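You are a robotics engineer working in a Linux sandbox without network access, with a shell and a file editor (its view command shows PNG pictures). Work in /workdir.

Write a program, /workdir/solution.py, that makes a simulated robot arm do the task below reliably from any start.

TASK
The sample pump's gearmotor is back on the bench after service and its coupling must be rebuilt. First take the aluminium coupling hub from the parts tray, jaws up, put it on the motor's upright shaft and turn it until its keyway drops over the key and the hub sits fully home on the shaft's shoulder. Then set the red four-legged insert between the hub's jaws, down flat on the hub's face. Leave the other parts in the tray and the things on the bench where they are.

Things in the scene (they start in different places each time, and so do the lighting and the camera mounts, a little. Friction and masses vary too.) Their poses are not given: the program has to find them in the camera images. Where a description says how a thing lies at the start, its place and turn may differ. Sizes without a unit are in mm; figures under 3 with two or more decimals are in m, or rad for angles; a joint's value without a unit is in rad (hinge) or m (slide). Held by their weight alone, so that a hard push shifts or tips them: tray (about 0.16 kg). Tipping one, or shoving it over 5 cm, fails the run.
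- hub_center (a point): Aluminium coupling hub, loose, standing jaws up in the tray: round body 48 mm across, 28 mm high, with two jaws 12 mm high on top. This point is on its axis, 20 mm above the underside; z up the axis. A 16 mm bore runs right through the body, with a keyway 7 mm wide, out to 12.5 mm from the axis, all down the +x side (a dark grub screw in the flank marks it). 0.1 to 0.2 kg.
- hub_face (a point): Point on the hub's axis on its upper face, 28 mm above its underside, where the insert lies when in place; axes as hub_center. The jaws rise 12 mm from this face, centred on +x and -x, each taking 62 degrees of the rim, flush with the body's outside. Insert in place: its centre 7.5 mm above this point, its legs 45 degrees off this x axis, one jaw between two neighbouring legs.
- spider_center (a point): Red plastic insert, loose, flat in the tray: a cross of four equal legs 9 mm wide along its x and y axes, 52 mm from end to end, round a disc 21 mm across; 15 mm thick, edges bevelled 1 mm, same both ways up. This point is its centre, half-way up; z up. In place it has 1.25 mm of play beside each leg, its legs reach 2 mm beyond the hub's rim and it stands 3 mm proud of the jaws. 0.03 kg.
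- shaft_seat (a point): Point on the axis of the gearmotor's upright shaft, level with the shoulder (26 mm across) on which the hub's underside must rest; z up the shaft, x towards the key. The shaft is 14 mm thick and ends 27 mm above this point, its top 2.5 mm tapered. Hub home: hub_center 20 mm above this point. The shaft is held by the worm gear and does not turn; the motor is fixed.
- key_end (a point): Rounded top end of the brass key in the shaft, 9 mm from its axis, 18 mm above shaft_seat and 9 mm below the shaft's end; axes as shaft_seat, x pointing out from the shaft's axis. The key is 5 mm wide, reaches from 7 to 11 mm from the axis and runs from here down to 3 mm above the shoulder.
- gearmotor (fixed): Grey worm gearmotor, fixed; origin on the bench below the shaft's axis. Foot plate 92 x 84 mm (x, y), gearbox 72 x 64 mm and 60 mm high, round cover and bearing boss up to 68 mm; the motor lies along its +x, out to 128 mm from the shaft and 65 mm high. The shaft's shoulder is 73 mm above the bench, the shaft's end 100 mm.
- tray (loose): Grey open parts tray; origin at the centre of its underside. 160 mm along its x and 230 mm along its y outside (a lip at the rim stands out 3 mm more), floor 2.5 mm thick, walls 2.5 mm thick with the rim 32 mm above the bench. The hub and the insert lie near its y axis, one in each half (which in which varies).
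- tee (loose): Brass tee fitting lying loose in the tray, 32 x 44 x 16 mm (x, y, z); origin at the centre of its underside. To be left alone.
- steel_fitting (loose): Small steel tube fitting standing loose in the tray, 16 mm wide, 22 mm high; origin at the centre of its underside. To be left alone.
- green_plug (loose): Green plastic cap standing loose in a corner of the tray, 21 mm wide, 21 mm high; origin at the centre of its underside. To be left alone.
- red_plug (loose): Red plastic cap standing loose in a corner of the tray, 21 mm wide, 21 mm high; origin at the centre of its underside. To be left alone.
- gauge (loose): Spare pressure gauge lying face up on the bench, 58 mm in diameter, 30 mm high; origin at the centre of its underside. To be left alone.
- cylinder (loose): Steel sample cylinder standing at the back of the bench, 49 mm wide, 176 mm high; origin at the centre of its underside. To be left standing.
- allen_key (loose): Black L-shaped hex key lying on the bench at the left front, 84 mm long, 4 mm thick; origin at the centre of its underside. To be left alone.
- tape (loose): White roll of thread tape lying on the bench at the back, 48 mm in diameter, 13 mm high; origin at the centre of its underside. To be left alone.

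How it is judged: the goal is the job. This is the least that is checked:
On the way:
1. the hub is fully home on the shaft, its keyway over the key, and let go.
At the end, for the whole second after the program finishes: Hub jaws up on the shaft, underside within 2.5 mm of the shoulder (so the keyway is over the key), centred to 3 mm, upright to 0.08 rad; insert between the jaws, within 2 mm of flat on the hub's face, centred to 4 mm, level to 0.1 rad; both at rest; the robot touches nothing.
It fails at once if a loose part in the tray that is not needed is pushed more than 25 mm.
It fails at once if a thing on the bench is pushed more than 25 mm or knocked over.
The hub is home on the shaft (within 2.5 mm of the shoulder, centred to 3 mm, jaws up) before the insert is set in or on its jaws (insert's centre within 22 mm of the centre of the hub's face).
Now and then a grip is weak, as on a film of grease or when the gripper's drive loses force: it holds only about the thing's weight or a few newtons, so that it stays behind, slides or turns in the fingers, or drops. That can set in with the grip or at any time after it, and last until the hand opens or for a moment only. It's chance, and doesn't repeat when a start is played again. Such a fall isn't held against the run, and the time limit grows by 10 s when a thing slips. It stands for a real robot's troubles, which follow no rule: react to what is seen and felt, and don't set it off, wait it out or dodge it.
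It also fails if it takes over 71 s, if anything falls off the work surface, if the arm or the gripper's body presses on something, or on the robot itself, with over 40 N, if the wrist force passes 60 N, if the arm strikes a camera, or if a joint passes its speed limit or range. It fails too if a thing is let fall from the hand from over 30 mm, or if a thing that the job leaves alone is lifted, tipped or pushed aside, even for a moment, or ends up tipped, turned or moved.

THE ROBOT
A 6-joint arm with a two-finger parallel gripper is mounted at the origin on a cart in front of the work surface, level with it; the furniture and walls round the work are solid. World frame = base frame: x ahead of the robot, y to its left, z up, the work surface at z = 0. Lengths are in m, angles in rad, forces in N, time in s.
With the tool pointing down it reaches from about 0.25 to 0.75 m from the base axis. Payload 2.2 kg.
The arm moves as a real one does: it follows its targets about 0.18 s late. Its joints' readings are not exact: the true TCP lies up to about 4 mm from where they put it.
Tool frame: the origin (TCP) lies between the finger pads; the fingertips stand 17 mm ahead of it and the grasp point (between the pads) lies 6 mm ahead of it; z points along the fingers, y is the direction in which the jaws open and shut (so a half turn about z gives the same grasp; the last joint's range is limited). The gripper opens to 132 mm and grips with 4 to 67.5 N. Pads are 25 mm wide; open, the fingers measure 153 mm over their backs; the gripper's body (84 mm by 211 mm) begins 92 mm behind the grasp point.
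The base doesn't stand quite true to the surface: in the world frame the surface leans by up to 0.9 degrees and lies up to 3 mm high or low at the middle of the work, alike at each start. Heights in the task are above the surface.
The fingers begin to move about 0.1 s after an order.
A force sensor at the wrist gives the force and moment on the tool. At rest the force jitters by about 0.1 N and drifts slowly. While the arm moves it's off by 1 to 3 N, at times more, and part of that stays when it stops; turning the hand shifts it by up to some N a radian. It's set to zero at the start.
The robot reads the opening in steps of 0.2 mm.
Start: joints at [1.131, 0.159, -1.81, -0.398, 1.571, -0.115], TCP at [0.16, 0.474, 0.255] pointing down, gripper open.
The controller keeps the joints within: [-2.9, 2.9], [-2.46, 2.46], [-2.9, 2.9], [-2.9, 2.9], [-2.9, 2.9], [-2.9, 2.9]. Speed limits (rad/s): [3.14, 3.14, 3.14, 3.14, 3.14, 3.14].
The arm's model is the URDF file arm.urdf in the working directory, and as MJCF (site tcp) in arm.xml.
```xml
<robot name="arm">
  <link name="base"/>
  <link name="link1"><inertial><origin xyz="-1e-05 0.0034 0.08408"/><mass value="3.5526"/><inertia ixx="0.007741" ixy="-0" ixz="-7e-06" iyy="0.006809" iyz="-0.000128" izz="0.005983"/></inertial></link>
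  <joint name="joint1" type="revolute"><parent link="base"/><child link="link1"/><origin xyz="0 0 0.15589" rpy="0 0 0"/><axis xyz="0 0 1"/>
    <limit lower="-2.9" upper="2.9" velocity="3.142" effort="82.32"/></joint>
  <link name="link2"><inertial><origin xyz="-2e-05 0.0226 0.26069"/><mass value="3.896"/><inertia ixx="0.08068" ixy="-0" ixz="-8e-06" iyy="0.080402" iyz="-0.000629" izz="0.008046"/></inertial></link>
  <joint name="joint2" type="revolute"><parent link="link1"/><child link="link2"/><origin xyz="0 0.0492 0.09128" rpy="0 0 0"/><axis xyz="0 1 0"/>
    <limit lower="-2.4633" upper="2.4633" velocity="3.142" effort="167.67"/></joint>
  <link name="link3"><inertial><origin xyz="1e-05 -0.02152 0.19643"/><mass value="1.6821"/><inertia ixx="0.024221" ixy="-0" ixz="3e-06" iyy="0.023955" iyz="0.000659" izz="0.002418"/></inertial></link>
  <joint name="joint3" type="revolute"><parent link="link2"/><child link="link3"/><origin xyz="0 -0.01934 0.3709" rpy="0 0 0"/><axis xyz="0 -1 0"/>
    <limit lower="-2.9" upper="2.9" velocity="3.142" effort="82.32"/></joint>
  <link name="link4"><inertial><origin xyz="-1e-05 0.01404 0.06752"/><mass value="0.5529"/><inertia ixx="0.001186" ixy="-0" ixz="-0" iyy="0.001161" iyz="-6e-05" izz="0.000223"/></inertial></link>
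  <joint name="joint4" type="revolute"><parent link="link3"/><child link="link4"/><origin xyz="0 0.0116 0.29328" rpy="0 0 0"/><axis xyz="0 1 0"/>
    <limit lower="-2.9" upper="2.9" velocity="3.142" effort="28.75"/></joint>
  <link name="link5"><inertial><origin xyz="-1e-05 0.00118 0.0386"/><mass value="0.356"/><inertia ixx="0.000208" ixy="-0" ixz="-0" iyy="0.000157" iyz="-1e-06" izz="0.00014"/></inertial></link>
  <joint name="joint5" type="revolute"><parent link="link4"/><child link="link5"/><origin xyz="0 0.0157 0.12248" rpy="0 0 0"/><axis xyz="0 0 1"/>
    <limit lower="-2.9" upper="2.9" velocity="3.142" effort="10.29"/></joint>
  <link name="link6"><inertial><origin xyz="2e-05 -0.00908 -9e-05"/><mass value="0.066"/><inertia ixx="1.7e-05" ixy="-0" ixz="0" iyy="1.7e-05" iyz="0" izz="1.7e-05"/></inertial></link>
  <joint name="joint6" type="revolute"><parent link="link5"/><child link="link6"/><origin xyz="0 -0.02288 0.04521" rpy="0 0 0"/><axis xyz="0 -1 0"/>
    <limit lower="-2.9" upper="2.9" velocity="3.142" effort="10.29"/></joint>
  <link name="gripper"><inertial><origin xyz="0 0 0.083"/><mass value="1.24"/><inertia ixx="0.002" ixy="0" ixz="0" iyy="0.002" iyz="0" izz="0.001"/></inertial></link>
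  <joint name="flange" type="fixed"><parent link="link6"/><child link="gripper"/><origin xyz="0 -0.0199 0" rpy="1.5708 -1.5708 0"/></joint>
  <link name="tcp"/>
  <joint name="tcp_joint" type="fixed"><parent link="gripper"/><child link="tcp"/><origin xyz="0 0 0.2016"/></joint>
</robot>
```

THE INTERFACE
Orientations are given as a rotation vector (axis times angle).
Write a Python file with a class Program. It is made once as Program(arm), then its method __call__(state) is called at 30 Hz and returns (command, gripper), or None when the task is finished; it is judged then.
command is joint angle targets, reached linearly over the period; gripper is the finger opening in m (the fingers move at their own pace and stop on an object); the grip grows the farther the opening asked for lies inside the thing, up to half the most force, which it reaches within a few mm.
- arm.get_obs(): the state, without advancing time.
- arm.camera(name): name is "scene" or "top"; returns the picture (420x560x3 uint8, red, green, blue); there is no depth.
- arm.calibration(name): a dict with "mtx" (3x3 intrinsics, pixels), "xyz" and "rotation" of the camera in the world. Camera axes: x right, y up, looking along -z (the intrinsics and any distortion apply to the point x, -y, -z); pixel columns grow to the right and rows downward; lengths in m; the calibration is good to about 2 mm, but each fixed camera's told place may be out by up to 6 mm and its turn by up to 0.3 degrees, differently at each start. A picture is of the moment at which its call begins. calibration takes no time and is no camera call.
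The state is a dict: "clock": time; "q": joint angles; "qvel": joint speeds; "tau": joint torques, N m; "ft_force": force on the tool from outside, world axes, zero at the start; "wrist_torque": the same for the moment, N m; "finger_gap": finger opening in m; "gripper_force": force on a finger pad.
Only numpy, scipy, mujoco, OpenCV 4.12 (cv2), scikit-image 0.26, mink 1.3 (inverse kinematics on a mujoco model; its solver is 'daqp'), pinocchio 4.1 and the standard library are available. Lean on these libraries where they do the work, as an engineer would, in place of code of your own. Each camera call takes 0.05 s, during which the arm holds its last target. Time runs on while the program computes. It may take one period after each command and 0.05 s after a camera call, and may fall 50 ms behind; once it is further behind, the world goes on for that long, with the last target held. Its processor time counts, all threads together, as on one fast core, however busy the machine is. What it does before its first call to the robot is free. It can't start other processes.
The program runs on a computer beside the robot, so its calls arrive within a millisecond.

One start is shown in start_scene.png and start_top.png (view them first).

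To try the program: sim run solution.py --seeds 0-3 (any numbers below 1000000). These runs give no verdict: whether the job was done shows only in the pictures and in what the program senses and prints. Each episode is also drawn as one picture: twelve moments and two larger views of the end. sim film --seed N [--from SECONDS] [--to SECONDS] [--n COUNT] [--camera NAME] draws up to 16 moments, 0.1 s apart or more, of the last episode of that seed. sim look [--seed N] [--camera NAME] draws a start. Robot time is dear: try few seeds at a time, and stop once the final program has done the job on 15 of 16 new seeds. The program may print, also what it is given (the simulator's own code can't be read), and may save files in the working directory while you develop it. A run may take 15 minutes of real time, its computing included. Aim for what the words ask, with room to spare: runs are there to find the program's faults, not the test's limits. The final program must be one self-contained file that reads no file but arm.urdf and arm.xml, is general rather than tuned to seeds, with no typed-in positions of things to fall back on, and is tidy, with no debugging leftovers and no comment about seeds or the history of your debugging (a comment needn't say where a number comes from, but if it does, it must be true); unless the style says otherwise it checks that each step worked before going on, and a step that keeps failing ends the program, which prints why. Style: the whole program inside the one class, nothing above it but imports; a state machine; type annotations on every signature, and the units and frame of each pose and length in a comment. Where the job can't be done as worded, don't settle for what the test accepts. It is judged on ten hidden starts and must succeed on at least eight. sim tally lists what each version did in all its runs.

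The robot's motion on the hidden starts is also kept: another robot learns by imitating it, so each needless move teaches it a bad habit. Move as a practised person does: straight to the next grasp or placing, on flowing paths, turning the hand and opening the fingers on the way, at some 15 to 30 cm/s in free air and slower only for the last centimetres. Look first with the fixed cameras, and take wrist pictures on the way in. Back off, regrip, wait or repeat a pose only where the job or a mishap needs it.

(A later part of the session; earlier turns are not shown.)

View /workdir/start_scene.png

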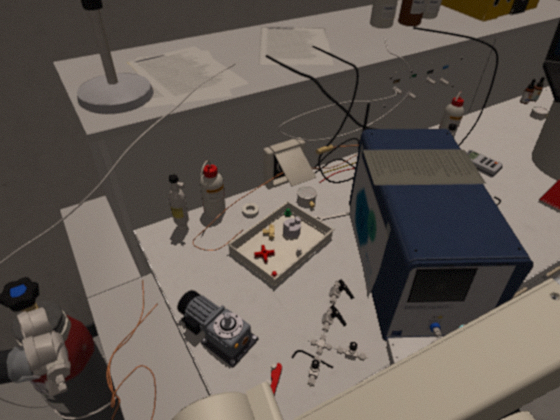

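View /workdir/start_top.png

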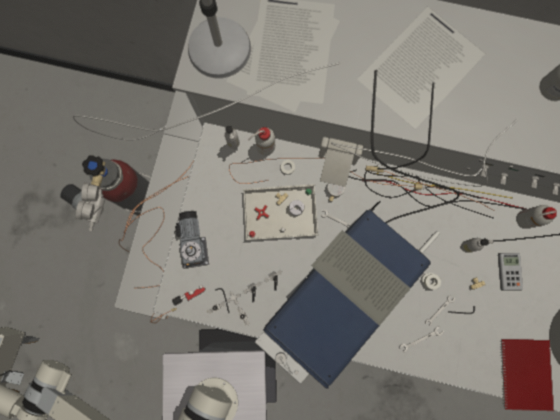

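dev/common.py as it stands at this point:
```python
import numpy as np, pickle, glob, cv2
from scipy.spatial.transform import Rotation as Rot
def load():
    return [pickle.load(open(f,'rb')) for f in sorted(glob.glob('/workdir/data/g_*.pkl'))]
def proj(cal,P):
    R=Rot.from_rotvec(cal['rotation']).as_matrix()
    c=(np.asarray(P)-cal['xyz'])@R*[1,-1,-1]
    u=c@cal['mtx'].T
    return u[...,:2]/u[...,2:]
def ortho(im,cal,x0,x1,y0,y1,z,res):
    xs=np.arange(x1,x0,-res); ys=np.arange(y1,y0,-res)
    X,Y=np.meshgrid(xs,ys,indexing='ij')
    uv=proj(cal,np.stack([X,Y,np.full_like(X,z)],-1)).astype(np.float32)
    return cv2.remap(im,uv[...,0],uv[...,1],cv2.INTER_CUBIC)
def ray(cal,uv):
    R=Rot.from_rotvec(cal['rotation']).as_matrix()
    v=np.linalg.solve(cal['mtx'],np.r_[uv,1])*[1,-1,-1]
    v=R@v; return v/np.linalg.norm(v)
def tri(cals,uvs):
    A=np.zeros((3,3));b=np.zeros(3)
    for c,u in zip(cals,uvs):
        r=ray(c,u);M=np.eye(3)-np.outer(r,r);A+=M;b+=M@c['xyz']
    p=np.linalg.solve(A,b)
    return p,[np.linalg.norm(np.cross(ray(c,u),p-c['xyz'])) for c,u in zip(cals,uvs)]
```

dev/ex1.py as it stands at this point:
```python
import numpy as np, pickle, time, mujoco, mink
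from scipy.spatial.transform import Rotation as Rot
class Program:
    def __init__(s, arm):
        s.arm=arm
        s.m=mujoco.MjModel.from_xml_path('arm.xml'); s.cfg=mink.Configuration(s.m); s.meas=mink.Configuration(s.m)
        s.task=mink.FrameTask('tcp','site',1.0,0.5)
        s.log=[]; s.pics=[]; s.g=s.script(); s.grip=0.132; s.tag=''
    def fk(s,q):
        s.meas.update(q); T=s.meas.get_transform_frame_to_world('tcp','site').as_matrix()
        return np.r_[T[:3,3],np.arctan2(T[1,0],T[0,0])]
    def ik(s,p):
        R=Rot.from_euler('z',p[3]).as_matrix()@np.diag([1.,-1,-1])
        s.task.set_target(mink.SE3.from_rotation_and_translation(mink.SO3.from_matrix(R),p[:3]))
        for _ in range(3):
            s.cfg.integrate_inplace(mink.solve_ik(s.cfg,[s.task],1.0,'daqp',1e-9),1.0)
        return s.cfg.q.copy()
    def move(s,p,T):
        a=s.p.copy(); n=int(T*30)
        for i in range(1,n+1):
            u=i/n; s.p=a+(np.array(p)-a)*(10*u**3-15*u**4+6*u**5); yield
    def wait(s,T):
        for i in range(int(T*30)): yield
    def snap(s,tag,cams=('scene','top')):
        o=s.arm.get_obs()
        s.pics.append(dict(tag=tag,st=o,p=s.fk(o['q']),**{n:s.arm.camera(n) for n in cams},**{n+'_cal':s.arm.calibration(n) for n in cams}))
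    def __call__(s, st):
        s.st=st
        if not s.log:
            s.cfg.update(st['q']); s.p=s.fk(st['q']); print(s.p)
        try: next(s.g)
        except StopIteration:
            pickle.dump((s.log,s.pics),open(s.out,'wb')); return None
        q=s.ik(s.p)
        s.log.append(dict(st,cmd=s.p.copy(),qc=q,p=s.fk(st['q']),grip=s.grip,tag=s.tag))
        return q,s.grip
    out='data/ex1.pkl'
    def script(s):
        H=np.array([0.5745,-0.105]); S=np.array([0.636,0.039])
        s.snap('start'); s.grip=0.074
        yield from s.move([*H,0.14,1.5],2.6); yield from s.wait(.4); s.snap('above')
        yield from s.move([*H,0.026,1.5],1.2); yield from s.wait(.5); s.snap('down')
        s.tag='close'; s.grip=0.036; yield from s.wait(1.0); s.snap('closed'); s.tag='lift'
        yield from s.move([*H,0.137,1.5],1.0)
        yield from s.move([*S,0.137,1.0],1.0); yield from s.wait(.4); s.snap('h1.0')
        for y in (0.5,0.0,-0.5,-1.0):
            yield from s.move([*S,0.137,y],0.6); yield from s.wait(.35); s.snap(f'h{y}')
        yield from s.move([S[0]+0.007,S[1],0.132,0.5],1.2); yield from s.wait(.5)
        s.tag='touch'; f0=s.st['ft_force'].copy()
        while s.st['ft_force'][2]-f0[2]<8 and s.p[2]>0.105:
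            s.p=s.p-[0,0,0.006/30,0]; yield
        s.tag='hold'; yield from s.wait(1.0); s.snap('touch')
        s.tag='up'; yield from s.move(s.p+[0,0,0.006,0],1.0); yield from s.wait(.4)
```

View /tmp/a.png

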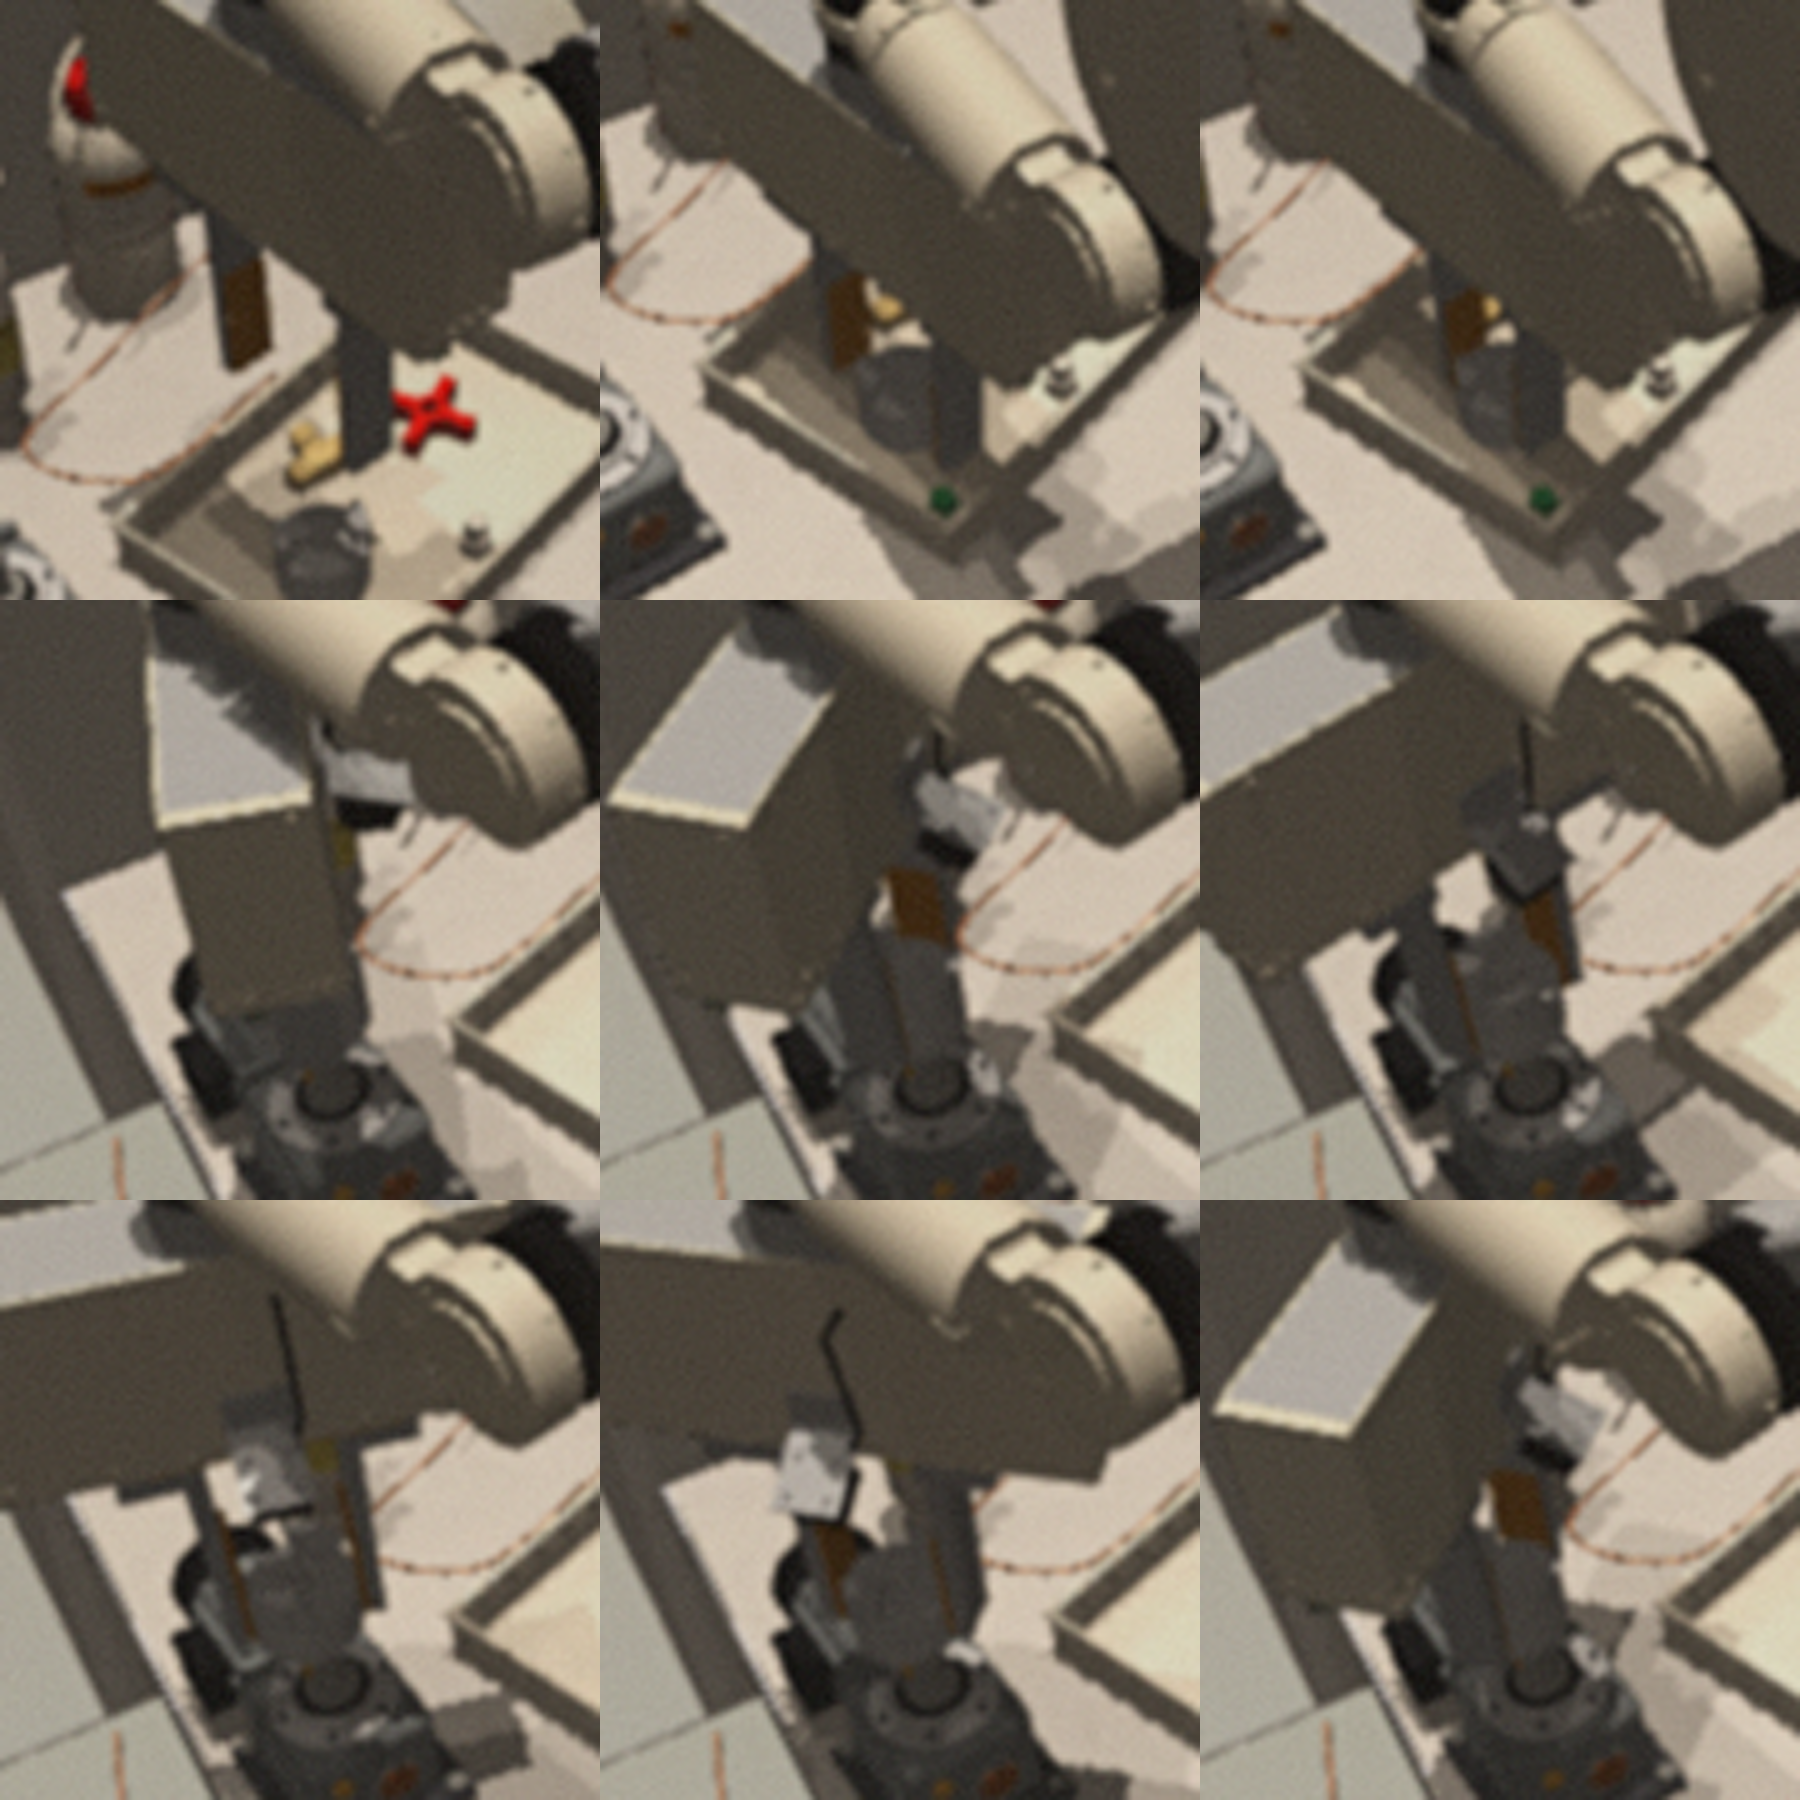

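```bash
cd /workdir; cat >> dev/common.py <<'E'
def plot(t,rows,fn,W=1600,H=170):
    cols=[(200,0,0),(0,140,0),(0,0,220),(0,150,200),(180,0,180),(80,80,80)]
    ims=[]; t=np.asarray(t)
    for name,Y in rows:
        Y=np.asarray(Y,float).reshape(len(t),-1); im=np.full((H,W,3),255,np.uint8)
        lo,hi=np.nanmin(Y),np.nanmax(Y); hi+=1e-9
        X=(t-t[0])/(t[-1]-t[0])*(W-1)
        for s in np.arange(np.ceil(t[0]),t[-1]):
            x=int((s-t[0])/(t[-1]-t[0])*(W-1)); cv2.line(im,(x,0),(x,H),(225,225,225)); cv2.putText(im,f'{s:.0f}',(x+2,H-4),0,.4,(0,0,0))
        if lo<0<hi: y=int((hi)/(hi-lo)*(H-11)+5); cv2.line(im,(0,y),(W,y),(200,200,200))
        for k in range(Y.shape[1]):
            cv2.polylines(im,[np.c_[X,(hi-Y[:,k])/(hi-lo)*(H-11)+5].astype(np.int32)],False,cols[k%6],1,cv2.LINE_AA)
        cv2.putText(im,f'{name} [{lo:.3f},{hi:.3f}]',(5,14),0,.5,(0,0,0)); im[-1]=0; ims.append(im)
    cv2.imwrite(fn,np.vstack(ims))
E
python - <<'E'
import sys; sys.path.insert(0,'dev')
from common import *
log,pics=pickle.load(open('data/ex1.pkl','rb'))
L=[l for l in log if l['clock']>12.5]
g=lambda k:np.array([l[k] for l in L])
t=g('clock'); rows=[]
for j in range(4):
    rows.append((f'q{j+1} mrad cmd,meas',np.c_[g('qc')[:,j]-g('qc')[-1,j],g('q')[:,j]-g('qc')[-1,j]]*1e3)); rows.append((f'tau{j+1}',g('tau')[:,j]))
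rows.append(('F',g('ft_force')))
plot(t,rows,'/tmp/p.png',H=140)
T=[]
for p in pics[1:]:
    u,v=proj(p['top_cal'],p['p'][:3]+[0,0,.15]).round().astype(int)
    T.append(cv2.resize(p['top'][v-50:v+50,u-50:u+50],None,fx=5,fy=5,interpolation=cv2.INTER_CUBIC))
cv2.imwrite('/tmp/a.png',np.vstack([np.hstack(T[i:i+3]) for i in range(0,9,3)])[...,::-1])
E
```

View /tmp/p.png

View /tmp/a.png

View /workdir/pics/film_21_7.png

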